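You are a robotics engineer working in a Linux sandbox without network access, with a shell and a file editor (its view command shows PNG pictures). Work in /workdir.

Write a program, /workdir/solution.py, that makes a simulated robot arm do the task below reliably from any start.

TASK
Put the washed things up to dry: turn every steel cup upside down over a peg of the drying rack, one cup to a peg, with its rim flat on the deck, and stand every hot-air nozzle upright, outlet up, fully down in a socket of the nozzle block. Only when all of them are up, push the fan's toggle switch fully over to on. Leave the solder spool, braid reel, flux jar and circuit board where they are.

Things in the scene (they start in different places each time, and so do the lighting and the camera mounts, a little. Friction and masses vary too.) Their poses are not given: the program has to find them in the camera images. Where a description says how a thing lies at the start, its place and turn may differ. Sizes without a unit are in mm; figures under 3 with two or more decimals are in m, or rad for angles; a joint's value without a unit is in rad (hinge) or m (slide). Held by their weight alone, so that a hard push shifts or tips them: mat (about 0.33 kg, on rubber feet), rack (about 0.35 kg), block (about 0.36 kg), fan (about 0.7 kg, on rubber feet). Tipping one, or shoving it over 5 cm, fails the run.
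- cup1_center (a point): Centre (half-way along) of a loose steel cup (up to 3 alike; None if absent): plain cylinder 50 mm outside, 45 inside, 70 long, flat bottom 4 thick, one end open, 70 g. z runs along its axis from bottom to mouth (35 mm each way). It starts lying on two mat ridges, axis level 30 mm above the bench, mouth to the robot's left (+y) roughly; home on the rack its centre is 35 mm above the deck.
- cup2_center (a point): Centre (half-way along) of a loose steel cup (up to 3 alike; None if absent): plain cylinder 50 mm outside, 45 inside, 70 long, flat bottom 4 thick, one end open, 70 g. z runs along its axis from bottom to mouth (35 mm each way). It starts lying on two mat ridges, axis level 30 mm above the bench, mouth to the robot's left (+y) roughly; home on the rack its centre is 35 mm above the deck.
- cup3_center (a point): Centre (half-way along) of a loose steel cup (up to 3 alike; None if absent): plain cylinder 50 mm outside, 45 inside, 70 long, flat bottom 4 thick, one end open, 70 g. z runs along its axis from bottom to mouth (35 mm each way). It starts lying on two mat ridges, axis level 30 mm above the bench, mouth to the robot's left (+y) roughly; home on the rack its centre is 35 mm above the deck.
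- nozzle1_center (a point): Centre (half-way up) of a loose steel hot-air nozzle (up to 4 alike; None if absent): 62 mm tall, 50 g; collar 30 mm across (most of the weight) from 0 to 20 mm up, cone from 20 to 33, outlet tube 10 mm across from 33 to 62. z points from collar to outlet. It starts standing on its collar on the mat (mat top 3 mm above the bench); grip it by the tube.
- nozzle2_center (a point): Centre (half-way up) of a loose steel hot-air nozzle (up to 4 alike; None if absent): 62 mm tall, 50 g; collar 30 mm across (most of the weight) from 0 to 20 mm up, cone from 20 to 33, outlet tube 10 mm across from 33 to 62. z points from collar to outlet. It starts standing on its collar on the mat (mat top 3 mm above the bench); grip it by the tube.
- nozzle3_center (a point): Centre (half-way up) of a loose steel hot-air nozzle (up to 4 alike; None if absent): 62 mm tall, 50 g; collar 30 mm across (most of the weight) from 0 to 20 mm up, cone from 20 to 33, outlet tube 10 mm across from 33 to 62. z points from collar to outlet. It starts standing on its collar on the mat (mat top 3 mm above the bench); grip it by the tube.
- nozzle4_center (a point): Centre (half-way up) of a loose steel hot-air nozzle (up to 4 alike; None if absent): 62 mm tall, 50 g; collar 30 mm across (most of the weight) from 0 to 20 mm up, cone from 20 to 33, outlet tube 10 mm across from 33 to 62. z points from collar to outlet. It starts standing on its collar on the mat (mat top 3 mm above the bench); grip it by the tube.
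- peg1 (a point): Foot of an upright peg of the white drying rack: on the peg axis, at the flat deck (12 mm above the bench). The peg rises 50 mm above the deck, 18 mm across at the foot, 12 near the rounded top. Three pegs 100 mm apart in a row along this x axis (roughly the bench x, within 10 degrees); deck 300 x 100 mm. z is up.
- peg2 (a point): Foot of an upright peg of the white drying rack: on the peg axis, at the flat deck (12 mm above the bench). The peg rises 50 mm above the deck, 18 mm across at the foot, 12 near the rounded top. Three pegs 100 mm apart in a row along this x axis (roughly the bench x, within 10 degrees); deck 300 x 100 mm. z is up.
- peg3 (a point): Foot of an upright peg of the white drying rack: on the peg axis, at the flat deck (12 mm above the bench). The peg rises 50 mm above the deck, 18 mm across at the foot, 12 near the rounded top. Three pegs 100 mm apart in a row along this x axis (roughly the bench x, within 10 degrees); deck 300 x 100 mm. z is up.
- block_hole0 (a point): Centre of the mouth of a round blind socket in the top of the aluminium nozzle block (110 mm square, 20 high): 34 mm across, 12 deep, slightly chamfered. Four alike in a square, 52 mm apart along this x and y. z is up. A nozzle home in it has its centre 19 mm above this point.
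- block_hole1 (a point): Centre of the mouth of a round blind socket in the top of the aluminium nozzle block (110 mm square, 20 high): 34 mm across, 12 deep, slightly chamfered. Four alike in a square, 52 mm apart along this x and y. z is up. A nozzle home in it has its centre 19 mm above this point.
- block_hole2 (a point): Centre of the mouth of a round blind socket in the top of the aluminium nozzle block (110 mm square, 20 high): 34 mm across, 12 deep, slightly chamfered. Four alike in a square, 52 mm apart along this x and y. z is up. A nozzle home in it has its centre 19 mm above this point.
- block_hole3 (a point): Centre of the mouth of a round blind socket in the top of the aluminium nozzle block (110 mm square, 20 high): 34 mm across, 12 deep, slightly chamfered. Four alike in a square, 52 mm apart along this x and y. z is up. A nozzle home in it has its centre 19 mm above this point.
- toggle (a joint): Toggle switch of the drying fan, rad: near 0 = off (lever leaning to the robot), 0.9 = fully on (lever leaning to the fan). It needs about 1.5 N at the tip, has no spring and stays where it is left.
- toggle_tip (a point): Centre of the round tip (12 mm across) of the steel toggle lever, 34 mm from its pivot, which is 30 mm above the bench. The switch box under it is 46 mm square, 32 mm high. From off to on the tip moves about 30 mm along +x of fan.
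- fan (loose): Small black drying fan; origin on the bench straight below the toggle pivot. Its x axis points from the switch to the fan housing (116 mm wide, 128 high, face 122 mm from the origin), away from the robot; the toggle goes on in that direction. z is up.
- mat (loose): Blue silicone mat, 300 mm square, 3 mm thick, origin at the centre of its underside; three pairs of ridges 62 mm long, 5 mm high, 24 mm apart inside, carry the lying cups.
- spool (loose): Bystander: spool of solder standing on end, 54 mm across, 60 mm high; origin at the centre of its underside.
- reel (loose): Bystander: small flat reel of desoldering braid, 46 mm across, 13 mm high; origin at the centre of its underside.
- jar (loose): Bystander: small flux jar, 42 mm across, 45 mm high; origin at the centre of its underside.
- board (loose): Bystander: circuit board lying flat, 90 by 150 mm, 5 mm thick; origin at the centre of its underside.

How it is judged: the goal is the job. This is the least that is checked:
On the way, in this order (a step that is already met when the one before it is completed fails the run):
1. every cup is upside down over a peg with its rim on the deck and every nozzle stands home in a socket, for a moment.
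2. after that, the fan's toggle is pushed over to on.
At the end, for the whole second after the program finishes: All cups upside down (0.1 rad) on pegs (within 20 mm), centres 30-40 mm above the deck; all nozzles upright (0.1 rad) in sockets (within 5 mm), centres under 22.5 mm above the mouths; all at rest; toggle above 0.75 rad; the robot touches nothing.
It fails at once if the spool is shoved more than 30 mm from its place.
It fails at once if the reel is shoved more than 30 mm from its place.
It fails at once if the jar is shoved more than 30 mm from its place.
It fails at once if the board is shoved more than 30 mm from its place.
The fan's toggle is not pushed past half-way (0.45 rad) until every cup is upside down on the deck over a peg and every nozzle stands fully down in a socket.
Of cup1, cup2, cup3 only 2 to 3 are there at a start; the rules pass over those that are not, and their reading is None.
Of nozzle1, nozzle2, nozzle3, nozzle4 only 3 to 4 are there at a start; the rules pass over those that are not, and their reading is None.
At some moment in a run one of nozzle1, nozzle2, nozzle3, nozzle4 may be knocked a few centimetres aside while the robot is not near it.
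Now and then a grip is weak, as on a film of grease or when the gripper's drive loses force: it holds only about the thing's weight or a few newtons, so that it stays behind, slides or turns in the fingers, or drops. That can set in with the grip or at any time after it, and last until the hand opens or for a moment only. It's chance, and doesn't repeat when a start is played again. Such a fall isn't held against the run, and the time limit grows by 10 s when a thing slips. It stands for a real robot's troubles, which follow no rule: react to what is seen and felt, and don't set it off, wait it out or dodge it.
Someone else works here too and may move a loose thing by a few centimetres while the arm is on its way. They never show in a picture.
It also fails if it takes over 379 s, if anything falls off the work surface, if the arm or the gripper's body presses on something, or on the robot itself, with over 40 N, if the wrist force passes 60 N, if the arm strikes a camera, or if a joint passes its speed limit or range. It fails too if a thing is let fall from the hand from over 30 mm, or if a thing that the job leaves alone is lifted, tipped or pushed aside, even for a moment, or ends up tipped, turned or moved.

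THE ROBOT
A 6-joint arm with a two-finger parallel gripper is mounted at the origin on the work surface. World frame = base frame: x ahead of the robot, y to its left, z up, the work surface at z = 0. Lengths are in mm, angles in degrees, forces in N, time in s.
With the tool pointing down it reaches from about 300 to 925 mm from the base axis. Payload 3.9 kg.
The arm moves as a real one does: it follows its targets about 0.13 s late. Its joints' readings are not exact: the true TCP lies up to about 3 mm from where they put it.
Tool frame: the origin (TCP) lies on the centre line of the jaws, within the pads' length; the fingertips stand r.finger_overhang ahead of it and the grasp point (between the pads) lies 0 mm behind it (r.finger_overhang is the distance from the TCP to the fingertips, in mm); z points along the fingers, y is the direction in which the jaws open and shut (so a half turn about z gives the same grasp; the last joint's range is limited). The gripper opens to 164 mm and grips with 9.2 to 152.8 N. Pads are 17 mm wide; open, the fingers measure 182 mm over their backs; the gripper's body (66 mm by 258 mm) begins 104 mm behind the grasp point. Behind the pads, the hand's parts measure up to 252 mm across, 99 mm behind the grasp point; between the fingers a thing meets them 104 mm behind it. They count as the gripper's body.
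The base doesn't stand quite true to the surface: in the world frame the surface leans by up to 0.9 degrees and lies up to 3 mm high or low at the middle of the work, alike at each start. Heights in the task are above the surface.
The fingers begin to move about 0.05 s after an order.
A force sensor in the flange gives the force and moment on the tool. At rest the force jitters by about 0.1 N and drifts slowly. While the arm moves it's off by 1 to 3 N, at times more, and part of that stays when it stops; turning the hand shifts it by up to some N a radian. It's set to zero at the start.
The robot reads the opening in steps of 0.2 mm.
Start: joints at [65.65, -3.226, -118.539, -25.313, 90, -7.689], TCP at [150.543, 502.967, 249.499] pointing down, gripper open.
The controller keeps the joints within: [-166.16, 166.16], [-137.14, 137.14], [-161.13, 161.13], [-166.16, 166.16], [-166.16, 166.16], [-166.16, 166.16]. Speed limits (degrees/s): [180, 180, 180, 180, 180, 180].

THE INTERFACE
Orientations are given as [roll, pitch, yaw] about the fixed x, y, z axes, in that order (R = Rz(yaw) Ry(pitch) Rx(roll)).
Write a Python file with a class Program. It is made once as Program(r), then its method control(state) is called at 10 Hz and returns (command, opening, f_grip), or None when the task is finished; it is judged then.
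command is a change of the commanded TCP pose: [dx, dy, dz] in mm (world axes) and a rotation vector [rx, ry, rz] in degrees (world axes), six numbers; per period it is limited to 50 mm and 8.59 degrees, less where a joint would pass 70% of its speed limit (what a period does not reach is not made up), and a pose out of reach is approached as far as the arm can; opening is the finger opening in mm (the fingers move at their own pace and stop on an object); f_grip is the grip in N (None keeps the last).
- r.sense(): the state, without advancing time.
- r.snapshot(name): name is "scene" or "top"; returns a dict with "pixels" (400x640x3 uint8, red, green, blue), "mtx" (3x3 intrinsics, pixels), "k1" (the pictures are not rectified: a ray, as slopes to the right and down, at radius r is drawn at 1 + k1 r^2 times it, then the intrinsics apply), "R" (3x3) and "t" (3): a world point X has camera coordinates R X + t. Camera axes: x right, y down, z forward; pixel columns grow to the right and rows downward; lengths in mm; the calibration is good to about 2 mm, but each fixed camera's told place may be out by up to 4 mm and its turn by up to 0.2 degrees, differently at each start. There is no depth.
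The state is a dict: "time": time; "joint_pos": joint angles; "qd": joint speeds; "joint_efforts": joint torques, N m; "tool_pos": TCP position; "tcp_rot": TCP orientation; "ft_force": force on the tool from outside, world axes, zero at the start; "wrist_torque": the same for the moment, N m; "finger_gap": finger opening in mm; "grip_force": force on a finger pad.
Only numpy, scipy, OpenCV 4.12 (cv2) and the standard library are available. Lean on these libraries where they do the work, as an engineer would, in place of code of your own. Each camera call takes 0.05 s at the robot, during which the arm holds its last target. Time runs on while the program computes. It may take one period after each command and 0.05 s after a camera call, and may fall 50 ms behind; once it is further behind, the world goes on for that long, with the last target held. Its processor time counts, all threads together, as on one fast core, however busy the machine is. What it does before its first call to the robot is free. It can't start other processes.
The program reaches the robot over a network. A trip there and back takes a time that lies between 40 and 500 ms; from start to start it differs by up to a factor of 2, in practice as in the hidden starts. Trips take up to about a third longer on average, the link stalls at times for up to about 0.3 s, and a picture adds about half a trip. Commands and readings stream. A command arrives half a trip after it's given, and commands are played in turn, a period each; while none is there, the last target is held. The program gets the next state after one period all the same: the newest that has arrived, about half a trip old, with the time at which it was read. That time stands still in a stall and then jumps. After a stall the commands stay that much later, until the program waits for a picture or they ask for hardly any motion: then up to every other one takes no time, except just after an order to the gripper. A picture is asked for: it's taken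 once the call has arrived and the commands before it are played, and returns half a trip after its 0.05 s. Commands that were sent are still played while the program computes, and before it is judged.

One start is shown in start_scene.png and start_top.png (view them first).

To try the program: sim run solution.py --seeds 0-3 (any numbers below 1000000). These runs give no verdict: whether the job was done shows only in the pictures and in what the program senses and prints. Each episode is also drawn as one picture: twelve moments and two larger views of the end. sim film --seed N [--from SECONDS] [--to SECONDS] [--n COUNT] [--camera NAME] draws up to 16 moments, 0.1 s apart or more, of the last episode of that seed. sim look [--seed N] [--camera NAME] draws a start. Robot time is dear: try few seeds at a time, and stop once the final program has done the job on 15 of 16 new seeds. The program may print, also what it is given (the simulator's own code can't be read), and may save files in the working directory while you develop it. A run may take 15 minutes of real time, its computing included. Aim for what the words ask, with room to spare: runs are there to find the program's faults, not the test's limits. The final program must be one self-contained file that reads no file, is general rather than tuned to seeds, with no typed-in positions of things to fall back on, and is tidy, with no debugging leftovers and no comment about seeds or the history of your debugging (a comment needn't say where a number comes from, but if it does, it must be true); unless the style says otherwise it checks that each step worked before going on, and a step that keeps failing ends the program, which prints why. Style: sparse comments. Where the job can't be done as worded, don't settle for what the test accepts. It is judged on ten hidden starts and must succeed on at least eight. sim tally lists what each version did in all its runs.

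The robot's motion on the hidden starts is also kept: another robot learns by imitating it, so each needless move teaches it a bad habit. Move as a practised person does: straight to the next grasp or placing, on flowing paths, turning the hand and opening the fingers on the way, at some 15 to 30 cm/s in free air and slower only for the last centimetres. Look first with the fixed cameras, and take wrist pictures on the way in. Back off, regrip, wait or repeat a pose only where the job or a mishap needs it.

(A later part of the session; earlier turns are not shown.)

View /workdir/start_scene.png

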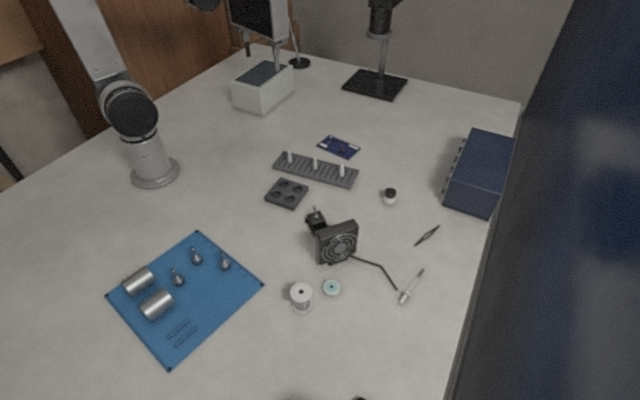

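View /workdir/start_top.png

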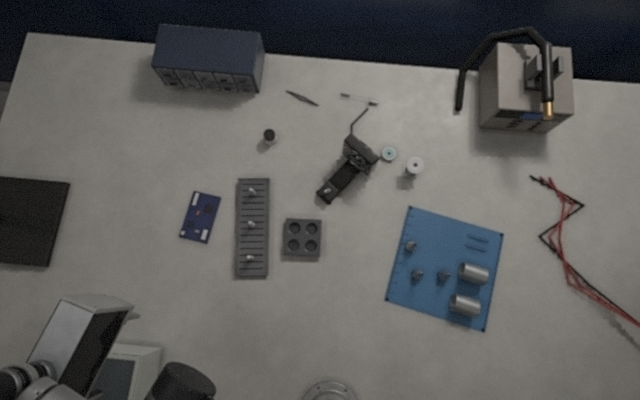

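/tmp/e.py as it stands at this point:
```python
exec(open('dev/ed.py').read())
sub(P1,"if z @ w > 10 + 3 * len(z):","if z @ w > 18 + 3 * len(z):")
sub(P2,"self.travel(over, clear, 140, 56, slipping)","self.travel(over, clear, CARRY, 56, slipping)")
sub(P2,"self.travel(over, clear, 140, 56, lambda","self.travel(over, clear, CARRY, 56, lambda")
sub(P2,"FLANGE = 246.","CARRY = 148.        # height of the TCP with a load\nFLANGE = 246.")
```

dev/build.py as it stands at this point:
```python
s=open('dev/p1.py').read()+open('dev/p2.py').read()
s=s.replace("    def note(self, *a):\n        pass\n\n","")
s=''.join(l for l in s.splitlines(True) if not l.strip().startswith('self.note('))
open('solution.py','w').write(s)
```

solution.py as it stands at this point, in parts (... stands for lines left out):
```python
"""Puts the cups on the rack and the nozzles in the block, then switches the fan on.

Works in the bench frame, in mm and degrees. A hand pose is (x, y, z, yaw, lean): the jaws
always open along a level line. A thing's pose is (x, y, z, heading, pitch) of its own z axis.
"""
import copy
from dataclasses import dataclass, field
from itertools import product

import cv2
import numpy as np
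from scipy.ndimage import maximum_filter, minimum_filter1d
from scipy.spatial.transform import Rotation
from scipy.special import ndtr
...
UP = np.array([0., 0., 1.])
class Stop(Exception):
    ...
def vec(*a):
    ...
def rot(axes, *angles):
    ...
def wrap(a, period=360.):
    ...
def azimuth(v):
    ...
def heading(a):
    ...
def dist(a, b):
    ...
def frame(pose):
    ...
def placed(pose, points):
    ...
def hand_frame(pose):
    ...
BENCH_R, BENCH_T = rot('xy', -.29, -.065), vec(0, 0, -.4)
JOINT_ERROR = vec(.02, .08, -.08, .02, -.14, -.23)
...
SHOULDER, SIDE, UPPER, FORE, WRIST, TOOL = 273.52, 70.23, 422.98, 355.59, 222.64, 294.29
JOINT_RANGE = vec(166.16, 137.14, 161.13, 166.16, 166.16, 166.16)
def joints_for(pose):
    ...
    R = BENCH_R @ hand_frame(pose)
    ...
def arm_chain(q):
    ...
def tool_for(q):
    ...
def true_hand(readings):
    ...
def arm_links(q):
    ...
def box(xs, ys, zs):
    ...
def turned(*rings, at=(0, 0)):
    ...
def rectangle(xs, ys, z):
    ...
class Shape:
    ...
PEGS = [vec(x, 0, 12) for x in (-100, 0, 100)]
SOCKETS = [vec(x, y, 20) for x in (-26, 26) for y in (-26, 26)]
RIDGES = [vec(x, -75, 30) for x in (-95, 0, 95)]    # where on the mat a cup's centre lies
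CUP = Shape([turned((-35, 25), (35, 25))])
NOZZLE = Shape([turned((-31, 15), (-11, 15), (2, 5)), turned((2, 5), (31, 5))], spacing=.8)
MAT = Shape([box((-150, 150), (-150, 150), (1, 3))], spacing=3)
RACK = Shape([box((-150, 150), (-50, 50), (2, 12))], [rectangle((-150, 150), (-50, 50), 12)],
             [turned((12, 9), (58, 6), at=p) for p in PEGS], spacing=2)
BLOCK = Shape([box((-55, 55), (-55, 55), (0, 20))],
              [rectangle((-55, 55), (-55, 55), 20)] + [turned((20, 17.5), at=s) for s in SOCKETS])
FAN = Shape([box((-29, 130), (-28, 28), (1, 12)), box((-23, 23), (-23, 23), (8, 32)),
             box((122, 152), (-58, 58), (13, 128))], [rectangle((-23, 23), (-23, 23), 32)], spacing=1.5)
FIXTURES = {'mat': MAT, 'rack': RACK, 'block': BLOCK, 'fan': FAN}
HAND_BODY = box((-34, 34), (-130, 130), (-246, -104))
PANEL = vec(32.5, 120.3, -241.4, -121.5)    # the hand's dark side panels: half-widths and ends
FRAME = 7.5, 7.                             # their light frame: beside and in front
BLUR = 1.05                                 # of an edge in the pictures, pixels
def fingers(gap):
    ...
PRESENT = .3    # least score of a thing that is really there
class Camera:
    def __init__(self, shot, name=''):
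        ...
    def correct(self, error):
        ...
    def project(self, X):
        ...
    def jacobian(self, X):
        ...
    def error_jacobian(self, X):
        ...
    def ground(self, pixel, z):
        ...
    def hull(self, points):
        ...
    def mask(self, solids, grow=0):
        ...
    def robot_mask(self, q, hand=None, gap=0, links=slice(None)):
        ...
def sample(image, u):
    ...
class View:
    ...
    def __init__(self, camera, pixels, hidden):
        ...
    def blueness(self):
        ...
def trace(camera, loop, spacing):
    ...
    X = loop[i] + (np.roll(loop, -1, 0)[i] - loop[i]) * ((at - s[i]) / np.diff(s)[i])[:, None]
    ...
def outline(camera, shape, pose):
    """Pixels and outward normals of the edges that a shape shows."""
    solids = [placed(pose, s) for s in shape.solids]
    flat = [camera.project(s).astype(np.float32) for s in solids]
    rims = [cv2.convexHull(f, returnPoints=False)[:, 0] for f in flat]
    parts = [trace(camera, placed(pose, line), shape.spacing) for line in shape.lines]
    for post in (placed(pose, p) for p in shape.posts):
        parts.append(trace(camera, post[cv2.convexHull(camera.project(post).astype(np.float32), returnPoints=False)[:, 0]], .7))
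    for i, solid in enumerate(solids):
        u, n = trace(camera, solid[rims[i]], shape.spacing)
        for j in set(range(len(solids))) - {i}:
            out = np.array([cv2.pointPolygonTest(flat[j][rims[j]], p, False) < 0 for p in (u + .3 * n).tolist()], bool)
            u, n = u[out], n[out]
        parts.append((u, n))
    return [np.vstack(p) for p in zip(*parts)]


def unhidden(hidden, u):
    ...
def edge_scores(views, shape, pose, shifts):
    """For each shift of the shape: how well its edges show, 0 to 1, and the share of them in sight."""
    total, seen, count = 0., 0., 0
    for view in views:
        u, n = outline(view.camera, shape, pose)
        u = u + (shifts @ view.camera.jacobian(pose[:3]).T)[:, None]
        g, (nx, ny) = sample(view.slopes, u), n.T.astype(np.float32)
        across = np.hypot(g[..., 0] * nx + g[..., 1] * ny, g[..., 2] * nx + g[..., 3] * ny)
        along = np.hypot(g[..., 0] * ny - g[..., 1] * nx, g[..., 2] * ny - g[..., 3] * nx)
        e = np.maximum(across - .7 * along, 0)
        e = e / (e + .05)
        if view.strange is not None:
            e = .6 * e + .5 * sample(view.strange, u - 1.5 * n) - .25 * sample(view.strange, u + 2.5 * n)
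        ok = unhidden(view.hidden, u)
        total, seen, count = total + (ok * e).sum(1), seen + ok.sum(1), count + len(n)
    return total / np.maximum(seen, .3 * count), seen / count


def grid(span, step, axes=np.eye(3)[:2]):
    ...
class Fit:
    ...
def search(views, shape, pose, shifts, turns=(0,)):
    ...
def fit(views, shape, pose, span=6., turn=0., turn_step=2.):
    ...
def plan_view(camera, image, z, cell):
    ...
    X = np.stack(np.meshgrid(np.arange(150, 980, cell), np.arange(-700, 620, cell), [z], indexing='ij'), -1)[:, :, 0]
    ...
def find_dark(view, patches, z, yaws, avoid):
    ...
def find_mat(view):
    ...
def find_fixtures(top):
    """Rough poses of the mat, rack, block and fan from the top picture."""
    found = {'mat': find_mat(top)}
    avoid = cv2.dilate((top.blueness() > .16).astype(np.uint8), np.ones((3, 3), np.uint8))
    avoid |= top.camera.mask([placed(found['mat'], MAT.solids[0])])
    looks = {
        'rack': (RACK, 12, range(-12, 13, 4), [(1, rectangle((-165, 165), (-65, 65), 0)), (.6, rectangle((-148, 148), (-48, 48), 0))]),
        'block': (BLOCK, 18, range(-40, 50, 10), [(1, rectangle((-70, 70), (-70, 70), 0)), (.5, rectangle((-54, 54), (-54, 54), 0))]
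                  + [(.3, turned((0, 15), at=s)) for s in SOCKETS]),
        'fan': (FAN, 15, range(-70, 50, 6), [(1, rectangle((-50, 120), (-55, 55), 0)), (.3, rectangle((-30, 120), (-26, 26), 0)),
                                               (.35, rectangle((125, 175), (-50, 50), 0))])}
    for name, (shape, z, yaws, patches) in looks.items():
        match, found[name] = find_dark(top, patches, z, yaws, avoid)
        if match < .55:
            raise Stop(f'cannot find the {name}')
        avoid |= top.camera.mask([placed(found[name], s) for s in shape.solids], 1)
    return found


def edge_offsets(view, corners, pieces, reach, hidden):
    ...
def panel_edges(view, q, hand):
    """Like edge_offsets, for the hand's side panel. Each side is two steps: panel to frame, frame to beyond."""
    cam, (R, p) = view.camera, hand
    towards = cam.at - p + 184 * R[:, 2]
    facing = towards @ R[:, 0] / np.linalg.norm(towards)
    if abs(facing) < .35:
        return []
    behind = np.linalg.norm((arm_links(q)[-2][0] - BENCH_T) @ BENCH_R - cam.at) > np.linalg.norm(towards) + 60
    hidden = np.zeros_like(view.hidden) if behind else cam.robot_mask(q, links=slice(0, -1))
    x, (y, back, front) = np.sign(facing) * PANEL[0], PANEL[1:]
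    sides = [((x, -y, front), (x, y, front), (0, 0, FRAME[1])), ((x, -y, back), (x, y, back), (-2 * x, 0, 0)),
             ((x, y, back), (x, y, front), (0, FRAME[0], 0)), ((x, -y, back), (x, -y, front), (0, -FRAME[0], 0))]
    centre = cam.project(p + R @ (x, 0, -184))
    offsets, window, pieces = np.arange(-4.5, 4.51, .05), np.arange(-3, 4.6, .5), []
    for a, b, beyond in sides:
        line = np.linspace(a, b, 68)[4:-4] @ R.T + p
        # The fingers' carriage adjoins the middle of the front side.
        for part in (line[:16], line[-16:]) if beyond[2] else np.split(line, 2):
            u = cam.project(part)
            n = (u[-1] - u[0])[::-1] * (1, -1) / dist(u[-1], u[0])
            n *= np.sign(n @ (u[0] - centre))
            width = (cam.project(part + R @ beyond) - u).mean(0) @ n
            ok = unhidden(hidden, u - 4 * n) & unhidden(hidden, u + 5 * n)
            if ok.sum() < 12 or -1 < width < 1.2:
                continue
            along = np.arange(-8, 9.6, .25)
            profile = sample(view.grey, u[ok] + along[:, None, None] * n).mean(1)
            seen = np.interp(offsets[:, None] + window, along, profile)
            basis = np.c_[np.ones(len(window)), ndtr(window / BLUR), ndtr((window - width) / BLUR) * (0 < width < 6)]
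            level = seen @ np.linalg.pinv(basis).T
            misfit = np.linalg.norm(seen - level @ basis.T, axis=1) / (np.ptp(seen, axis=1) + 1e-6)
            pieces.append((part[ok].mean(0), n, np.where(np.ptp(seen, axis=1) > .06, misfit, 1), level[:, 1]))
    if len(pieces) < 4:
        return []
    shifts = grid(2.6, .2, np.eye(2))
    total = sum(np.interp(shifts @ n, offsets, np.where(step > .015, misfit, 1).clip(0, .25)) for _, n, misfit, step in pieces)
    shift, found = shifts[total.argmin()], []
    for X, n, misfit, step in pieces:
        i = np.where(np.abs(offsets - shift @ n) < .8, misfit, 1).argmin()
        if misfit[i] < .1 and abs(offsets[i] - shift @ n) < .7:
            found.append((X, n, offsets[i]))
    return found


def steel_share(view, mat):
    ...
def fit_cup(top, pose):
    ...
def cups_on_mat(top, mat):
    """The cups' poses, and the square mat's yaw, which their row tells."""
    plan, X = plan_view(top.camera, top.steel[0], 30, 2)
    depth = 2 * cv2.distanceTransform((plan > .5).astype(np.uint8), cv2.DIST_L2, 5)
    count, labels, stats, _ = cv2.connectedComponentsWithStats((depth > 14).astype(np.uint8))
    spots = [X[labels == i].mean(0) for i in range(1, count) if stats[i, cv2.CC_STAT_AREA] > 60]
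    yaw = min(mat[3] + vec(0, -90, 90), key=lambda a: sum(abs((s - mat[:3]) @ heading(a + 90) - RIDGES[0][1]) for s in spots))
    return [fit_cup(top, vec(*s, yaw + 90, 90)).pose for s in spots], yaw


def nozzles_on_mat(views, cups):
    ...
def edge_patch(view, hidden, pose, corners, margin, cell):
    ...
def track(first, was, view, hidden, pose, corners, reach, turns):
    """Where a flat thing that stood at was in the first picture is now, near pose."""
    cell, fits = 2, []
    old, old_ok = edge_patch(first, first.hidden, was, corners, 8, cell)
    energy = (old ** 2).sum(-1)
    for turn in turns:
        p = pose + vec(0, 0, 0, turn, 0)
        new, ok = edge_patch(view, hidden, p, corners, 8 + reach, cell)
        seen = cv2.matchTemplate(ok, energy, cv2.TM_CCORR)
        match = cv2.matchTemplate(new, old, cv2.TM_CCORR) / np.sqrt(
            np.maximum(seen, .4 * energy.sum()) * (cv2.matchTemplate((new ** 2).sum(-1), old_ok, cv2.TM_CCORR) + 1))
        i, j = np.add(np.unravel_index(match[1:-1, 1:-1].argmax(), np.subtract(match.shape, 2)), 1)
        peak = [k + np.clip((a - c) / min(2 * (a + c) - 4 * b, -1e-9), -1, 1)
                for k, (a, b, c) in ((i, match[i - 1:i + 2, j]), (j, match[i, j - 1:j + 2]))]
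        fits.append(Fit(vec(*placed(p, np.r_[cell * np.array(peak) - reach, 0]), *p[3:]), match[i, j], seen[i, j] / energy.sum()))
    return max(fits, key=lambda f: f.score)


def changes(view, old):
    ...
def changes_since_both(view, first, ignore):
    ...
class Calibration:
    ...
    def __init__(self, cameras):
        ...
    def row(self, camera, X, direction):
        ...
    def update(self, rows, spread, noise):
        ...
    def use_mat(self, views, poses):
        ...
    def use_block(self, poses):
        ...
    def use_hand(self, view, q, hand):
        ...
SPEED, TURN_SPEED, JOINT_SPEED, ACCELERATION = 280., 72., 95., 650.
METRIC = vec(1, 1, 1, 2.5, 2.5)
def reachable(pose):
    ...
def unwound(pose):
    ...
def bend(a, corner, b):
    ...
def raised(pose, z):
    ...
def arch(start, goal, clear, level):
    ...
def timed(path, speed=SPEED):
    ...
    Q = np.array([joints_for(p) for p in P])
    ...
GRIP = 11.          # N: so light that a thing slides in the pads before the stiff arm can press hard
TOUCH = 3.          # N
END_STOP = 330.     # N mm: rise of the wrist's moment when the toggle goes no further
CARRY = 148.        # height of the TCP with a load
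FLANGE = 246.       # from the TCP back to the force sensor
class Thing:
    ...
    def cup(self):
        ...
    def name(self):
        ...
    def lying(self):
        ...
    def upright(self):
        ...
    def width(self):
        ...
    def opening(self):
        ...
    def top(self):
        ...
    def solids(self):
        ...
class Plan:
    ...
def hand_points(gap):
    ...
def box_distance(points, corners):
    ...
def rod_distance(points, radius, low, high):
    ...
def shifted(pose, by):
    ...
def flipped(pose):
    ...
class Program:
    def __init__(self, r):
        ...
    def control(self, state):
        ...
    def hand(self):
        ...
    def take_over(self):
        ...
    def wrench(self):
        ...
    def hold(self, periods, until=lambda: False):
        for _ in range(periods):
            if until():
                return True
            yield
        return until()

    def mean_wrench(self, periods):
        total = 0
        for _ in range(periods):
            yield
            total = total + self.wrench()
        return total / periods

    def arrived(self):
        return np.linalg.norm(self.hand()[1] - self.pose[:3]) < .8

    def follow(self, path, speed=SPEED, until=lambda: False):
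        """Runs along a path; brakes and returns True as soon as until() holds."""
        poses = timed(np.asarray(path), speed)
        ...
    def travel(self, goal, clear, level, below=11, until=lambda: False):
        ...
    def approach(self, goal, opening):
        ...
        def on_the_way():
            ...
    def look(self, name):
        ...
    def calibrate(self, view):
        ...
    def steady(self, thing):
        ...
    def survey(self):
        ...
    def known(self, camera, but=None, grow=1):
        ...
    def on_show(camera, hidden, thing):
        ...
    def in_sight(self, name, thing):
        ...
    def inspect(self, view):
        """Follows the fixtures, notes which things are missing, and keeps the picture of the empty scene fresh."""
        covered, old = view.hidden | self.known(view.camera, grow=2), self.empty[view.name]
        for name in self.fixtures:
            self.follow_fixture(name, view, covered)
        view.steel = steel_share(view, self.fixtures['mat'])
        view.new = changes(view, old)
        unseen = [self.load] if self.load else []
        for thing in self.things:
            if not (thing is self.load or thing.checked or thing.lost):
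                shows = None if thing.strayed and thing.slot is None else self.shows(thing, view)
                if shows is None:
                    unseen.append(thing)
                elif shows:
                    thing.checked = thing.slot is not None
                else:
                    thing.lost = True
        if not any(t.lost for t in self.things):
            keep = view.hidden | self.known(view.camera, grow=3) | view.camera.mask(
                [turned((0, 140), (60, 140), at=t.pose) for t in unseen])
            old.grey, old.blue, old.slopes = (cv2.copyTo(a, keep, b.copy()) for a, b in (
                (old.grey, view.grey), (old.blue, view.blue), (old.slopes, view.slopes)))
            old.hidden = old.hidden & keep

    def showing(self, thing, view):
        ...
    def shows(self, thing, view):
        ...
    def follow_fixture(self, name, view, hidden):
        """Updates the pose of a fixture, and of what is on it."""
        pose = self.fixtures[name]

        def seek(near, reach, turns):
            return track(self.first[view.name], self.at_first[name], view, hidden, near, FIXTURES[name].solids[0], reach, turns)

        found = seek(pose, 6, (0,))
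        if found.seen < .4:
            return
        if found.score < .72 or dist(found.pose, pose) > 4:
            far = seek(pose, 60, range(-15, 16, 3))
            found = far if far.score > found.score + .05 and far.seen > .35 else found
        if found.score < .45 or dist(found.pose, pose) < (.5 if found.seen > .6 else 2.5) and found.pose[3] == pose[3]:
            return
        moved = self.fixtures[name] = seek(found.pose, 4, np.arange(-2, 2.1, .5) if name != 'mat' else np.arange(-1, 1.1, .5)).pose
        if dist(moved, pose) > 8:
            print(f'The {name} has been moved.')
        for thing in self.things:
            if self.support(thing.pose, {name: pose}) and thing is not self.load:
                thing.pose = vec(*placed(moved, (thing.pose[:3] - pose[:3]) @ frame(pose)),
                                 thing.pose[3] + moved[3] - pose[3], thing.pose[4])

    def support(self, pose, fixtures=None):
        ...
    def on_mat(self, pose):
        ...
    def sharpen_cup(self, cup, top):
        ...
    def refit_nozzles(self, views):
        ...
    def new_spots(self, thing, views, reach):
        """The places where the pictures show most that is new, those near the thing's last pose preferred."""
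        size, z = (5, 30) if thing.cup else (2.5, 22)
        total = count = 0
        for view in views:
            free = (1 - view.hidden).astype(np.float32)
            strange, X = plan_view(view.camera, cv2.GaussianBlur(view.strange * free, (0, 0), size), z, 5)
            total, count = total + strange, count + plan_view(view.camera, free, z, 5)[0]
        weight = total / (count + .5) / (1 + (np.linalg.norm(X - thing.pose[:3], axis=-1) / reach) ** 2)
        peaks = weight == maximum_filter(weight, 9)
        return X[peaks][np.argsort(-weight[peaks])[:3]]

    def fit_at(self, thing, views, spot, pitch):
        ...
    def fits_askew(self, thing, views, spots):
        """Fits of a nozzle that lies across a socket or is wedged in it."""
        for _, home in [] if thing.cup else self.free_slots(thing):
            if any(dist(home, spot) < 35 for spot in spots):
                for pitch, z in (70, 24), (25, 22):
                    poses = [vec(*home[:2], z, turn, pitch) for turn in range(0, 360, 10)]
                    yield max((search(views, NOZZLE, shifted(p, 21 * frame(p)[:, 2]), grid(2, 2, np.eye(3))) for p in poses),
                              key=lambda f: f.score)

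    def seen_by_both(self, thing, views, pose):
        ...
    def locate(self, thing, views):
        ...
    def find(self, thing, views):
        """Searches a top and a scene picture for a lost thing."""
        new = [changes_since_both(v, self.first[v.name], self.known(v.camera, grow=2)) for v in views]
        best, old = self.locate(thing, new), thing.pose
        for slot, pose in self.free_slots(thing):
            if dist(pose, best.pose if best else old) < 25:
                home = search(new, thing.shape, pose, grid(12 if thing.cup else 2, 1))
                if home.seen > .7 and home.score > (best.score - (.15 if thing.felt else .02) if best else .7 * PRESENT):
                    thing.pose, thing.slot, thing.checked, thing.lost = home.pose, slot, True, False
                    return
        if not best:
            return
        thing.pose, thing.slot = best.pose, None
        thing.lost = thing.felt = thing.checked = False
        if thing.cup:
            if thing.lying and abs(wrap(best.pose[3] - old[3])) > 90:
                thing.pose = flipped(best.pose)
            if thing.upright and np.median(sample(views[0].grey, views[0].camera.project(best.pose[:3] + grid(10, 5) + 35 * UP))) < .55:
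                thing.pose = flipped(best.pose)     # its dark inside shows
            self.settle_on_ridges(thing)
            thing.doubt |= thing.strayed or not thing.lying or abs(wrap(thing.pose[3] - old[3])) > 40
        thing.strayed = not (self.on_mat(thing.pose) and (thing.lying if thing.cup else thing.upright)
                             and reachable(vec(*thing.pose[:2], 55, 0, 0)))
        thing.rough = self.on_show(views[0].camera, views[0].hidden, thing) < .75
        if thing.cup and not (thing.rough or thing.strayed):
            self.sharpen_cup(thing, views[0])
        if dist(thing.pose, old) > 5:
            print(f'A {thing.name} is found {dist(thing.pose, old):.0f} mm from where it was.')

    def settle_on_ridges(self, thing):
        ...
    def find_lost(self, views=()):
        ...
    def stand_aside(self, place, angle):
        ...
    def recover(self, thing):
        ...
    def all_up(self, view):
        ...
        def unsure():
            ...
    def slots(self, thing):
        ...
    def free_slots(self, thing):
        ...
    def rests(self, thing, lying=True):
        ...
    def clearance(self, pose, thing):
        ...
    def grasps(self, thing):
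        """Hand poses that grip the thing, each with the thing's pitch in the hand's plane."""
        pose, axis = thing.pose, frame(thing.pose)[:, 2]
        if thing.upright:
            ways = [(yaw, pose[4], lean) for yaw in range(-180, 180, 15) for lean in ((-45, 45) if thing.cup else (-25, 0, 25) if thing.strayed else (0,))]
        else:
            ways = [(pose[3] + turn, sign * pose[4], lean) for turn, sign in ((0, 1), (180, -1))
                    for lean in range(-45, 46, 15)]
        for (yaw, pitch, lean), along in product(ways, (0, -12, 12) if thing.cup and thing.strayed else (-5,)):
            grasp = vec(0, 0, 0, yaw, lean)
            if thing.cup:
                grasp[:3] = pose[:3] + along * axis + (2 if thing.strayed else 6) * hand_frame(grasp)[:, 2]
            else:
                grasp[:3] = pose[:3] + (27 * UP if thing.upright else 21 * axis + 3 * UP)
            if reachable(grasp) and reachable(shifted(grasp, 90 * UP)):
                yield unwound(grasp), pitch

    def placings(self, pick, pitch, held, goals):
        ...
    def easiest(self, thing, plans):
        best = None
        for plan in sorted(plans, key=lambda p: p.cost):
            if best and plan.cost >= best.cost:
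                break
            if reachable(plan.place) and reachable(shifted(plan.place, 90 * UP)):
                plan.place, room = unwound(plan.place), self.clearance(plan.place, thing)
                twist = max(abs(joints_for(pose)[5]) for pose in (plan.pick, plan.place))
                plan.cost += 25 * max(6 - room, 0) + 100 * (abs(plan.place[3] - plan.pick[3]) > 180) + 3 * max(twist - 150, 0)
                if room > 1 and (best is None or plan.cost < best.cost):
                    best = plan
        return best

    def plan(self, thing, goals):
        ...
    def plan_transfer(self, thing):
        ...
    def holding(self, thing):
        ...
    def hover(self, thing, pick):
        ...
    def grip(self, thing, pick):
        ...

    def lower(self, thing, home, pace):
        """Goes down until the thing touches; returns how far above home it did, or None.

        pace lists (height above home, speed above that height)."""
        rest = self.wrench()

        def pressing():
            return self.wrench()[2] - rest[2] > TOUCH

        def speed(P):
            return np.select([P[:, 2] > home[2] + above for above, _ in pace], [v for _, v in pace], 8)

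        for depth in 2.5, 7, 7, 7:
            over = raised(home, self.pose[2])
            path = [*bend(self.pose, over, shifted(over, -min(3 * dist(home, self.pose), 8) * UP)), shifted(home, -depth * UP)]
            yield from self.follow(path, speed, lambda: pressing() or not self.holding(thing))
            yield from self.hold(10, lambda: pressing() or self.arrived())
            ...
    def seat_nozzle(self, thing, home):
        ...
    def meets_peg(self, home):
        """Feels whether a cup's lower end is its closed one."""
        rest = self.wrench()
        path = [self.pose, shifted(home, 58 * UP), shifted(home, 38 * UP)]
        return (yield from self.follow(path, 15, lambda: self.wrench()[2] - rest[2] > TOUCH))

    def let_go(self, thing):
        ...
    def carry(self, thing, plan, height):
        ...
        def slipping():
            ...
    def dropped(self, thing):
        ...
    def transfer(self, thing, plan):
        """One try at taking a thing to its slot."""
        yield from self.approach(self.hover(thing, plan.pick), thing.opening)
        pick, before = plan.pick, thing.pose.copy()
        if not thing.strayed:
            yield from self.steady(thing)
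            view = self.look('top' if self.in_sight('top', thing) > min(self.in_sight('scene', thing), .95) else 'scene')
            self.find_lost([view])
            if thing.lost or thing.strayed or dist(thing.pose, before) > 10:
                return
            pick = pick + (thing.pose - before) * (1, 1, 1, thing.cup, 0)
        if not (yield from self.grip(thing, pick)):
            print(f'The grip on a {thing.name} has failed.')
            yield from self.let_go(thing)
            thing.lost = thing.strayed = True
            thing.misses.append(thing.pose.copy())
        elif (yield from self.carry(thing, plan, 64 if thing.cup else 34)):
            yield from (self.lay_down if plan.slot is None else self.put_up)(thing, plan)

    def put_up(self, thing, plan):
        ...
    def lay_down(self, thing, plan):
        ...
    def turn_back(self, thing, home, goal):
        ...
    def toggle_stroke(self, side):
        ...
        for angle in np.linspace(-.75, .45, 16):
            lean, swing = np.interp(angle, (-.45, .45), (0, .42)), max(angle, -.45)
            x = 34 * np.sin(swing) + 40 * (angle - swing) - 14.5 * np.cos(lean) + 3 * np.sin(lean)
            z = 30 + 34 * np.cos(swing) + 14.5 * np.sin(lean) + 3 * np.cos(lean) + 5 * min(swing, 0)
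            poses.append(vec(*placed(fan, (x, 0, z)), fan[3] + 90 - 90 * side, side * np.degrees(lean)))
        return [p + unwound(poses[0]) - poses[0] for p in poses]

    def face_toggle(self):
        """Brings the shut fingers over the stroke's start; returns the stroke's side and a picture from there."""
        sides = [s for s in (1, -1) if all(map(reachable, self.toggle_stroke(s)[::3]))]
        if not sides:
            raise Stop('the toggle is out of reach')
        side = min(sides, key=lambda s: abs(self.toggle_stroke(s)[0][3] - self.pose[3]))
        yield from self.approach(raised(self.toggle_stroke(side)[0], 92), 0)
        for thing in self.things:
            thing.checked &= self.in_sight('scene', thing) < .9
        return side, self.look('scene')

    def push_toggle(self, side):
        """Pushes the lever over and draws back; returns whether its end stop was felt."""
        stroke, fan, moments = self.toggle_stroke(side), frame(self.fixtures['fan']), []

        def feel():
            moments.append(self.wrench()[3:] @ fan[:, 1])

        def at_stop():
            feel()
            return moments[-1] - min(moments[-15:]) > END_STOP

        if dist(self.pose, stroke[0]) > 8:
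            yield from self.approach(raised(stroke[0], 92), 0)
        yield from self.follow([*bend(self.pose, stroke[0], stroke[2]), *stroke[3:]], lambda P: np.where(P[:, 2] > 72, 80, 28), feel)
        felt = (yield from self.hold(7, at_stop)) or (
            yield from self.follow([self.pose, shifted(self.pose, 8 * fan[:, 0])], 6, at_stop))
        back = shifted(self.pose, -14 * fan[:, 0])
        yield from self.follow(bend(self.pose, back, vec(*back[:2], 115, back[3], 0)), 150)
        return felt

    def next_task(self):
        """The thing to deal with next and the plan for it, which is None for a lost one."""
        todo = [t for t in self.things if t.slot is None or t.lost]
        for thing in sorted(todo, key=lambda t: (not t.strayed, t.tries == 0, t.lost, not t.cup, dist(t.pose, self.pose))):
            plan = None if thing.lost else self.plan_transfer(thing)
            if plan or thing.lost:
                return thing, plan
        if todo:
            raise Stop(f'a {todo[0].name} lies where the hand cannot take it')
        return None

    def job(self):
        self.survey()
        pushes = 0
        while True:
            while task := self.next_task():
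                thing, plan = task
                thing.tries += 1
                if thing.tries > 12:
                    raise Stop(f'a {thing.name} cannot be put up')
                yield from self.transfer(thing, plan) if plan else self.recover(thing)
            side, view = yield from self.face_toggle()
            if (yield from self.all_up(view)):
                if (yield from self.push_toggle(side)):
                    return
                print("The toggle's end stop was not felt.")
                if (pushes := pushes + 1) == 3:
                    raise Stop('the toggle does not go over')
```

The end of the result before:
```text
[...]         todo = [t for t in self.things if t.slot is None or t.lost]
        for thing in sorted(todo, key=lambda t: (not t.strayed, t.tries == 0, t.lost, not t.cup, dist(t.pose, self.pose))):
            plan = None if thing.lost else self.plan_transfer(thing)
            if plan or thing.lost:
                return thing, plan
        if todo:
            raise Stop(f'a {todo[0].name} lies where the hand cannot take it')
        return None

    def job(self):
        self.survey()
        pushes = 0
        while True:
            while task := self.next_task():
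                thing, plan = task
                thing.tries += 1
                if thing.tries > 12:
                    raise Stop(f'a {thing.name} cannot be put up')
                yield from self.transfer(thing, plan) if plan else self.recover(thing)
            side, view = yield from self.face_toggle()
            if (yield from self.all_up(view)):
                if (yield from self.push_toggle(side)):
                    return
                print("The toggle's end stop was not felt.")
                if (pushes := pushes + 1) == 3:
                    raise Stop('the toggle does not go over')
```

```bash
cd /workdir; cat > /tmp/e.py <<'E'
exec(open('dev/ed.py').read())
cut(P2,"    def mean_wrench(","    def arrived(")
sub(P2,"        if not thing.strayed:\n            yield from self.steady(thing)","        if not thing.strayed and thing.tries < 5:\n            yield from self.steady(thing)")
sub(P2,"    def face_toggle(self):","    def face_toggle(self, look_again):")
sub(P2,"""        for thing in self.things:
            thing.checked &= self""","""        for thing in self.things if look_again else ():
            thing.checked &= self""")
sub(P2,"""        pushes = 0
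        while True:
""","""        pushes = 0
        for turn in count():
""")
sub(P2,"self.face_toggle()","self.face_toggle(look_again=turn == 0)")
sub(P1,"from itertools import product","from itertools import count, product")
sub(P1,"total, seen, count = 0., 0., 0","total, seen, samples = 0., 0., 0")
sub(P1,"total, seen, count = total + (ok * e).sum(1), seen + ok.sum(1), count + len(n)\n    return total / np.maximum(seen, .3 * count), seen / count","total, seen, samples = total + (ok * e).sum(1), seen + ok.sum(1), samples + len(n)\n    return total / np.maximum(seen, .3 * samples), seen / samples")
sub(P1,"count, labels, stats, _ =","blobs, labels, stats, _ =")
sub(P1,"range(1, count)","range(1, blobs)")
sub(P2,"total = count = 0","total = seen = 0")
sub(P2,"total, count = total + strange, count + plan","total, seen = total + strange, seen + plan")
sub(P2,"total / (count + .5)","total / (seen + .5)")
sub(P2,"""        return (yield from self.follow(path, 15, lambda: self.wrench()[2] - rest[2] > TOUCH))
""","""
        def pressing():
            return self.wrench()[2] - rest[2] > TOUCH

        return (yield from self.follow(path, 15, pressing)) or (yield from self.hold(3, pressing))
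""")
sub(P2,"""            return track(self.first[view.name], self.at_first[name], view, hidden, near, FIXTURES[name].solids[0], reach, turns)""",
"""            return track(self.first[view.name], self.at_first[name], view, hidden, near,
                         FIXTURES[name].solids[0], reach, turns)""")
sub(P2,"""        moved = self.fixtures[name] = seek(found.pose, 4, np.arange(-2, 2.1, .5) if name != 'mat' else np.arange(-1, 1.1, .5)).pose""",
"""        turn = 1 if name == 'mat' else 2
        moved = self.fixtures[name] = seek(found.pose, 4, np.arange(-turn, turn + .1, .5)).pose""")
sub(P2,"""                    yield max((search(views, NOZZLE, shifted(p, 21 * frame(p)[:, 2]), grid(2, 2, np.eye(3))) for p in poses),
                              key=lambda f: f.score)""","""                    yield max((search(views, NOZZLE, shifted(p, 21 * frame(p)[:, 2]), grid(2, 2, np.eye(3)))
                               for p in poses), key=lambda f: f.score)""")
sub(P2,"""            if thing.upright and np.median(sample(views[0].grey, views[0].camera.project(best.pose[:3] + grid(10, 5) + 35 * UP))) < .55:""",
"""            upper_end = views[0].camera.project(best.pose[:3] + grid(10, 5) + 35 * UP)
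            if thing.upright and np.median(sample(views[0].grey, upper_end)) < .55:""")
sub(P2,"""            ways = [(yaw, pose[4], lean) for yaw in range(-180, 180, 15) for lean in ((-45, 45) if thing.cup else (-25, 0, 25) if thing.strayed else (0,))]""",
"""            leans = (-45, 45) if thing.cup else (-25, 0, 25) if thing.strayed else (0,)
            ways = product(range(-180, 180, 15), [pose[4]], leans)""")
sub(P2,"""                plan.cost += 25 * max(6 - room, 0) + 100 * (abs(plan.place[3] - plan.pick[3]) > 180) + 3 * max(twist - 150, 0)""",
"""                long_way = abs(plan.place[3] - plan.pick[3]) > 180
                plan.cost += 25 * max(6 - room, 0) + 100 * long_way + 3 * max(twist - 150, 0)""")
sub(P2,"""        yield from self.follow([*bend(self.pose, stroke[0], stroke[2]), *stroke[3:]], lambda P: np.where(P[:, 2] > 72, 80, 28), feel)""",
"""        path = [*bend(self.pose, stroke[0], stroke[2]), *stroke[3:]]
        yield from self.follow(path, lambda P: np.where(P[:, 2] > 72, 80, 28), feel)""")
sub(P2,"""        for thing in sorted(todo, key=lambda t: (not t.strayed, t.tries == 0, t.lost, not t.cup, dist(t.pose, self.pose))):""",
"""        todo.sort(key=lambda t: (not t.strayed, t.tries == 0, t.lost, not t.cup, dist(t.pose, self.pose)))
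        for thing in todo:""")
sub(P1,"""        parts.append(trace(camera, post[cv2.convexHull(camera.project(post).astype(np.float32), returnPoints=False)[:, 0]], .7))""",
"""        rim = cv2.convexHull(camera.project(post).astype(np.float32), returnPoints=False)[:, 0]
        parts.append(trace(camera, post[rim], .7))""")
cut(P1,"        'rack': (RACK, 12,","    for name, (shape, z",'''        'rack': (RACK, 12, range(-12, 13, 4),
                 [(1, rectangle((-165, 165), (-65, 65), 0)), (.6, rectangle((-148, 148), (-48, 48), 0))]),
        'block': (BLOCK, 18, range(-40, 50, 10),
                  [(1, rectangle((-70, 70), (-70, 70), 0)), (.5, rectangle((-54, 54), (-54, 54), 0)),
                   *((.3, turned((0, 15), at=s)) for s in SOCKETS)]),
        'fan': (FAN, 15, range(-70, 50, 6),
                [(1, rectangle((-50, 120), (-55, 55), 0)), (.3, rectangle((-30, 120), (-26, 26), 0)),
                 (.35, rectangle((125, 175), (-50, 50), 0))])}
''')
sub(P1,"""    total = sum(np.interp(shifts @ n, offsets, np.where(step > .015, misfit, 1).clip(0, .25)) for _, n, misfit, step in pieces)""",
"""    total = sum(np.interp(shifts @ n, offsets, np.where(step > .015, misfit, 1).clip(0, .25))
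                for _, n, misfit, step in pieces)""")
sub(P1,"""        fits.append(Fit(vec(*placed(p, np.r_[cell * np.array(peak) - reach, 0]), *p[3:]), match[i, j], seen[i, j] / energy.sum()))""",
"""        at = placed(p, np.r_[cell * np.array(peak) - reach, 0])
        fits.append(Fit(vec(*at, *p[3:]), match[i, j], seen[i, j] / energy.sum()))""")
sub(P1,"""    yaw = min(mat[3] + vec(0, -90, 90), key=lambda a: sum(abs((s - mat[:3]) @ heading(a + 90) - RIDGES[0][1]) for s in spots))""",
"""    yaw = min(mat[3] + vec(0, -90, 90),
              key=lambda a: sum(abs((s - mat[:3]) @ heading(a + 90) - RIDGES[0][1]) for s in spots))""")
E
python3 /tmp/e.py; python3 dev/build.py; awk 'length>124' solution.py; python3 - <<'E'
import ast,re
s=open('/workdir/solution.py').read(); t=ast.parse(s)
names={n.name for n in ast.walk(t) if isinstance(n,(ast.FunctionDef,ast.ClassDef))}|{x.id for n in t.body if isinstance(n,ast.Assign) for x in ast.walk(n.targets[0]) if isinstance(x,ast.Name)}|{a.name for n in t.body if isinstance(n,ast.ImportFrom) for a in n.names}
print('unused',[n for n in names if len(re.findall(r'\b%s\b'%n,s))<2])
E
sim run solution.py --seeds 100-107
```

```text
        if f.score > 1.15 * PRESENT and all(dist(f.pose, p) > 28 for p in found) and all(dist(f.pose, c) > 40 for c in cups):
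            path = [*bend(self.pose, over, shifted(over, -min(3 * dist(home, self.pose), 8) * UP)), shifted(home, -depth * UP)]
unused ['Program', 'control']
seed 100: ran (68.03 s, 1.45 s of it while the program computed)
  peaks (forces smoothed over 0.04 s; joint_speed as a share of its limit): {'wrist_N': 24.21, 'joint_speed': 0.47}; upsets: ['nozzle4 knocked at 7.6 s']
  printed:
    A nozzle is found 43 mm from where it was.
    A nozzle has stayed behind.
seed 101: ran (57.81 s, 2.38 s of it while the program computed)
  peaks (forces smoothed over 0.04 s; joint_speed as a share of its limit): {'wrist_N': 23.12, 'joint_speed': 0.44}; upsets: ['nozzle1 knocked at 28.5 s']
  printed:
    A nozzle is found 158 mm from where it was.
    The grip on a nozzle has failed.
    Stopped: a nozzle is lost
seed 102: ran (60.79 s, 1.49 s of it while the program computed)
  peaks (forces smoothed over 0.04 s; joint_speed as a share of its limit): {'wrist_N': 23.19, 'joint_speed': 0.48}; upsets: ['rack was moved 26 mm at 3.2 s', 'nozzle2 knocked at 10.1 s']
  printed:
    The rack has been moved.
    A nozzle is found 53 mm from where it was.
seed 103: ran (78.51 s, 3.73 s of it while the program computed)
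  peaks (forces smoothed over 0.04 s; joint_speed as a share of its limit): {'wrist_N': 24.96, 'joint_speed': 0.43}; upsets: ['rack was moved 18 mm at 2.5 s', 'nozzle2 knocked at 21.9 s']
  printed:
    The rack has been moved.
    A nozzle has stayed behind.
    A nozzle is found 43 mm from where it was.
seed 104: ran (63.51 s, 1.21 s of it while the program computed)
  peaks (forces smoothed over 0.04 s; joint_speed as a share of its limit): {'wrist_N': 23.86, 'joint_speed': 0.51}; upsets: ['nozzle1 knocked at 28.8 s']
  printed:
    A nozzle is found 63 mm from where it was.
seed 105: ran (84.28 s, 2.98 s of it while the program computed)
  peaks (forces smoothed over 0.04 s; joint_speed as a share of its limit): {'wrist_N': 21.07, 'joint_speed': 0.49}; upsets: ['rack was moved 29 mm at 10.8 s', 'nozzle2 knocked at 27.3 s']
  printed:
    The rack has been moved.
    A nozzle is found 56 mm from where it was.
    A nozzle has stayed behind.
seed 106: ran (63.04 s, 1.18 s of it while the program computed)
  peaks (forces smoothed over 0.04 s; joint_speed as a share of its limit): {'wrist_N': 24.08, 'joint_speed': 0.46}; upsets: ['nozzle1 knocked at 46.9 s']
seed 107: ran (81.25 s, 1.52 s of it while the program computed)
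  peaks (forces smoothed over 0.04 s; joint_speed as a share of its limit): {'wrist_N': 25.71, 'joint_speed': 0.49}; upsets: ['nozzle2 knocked at 48.3 s']
  printed:
    A nozzle was not felt to reach its place.
seed 100 drawn, picture: /workdir/pics/film_111_100.png
seed 101 drawn, picture: /workdir/pics/film_111_101.png
seed 102 drawn, picture: /workdir/pics/film_111_102.png
seed 103 drawn, picture: /workdir/pics/film_111_103.png
seed 104 drawn, picture: /workdir/pics/film_111_104.png
seed 105 drawn, picture: /workdir/pics/film_111_105.png
seed 106 drawn, picture: /workdir/pics/film_111_106.png
seed 107 drawn, picture: /workdir/pics/film_111_107.png
8 run
```

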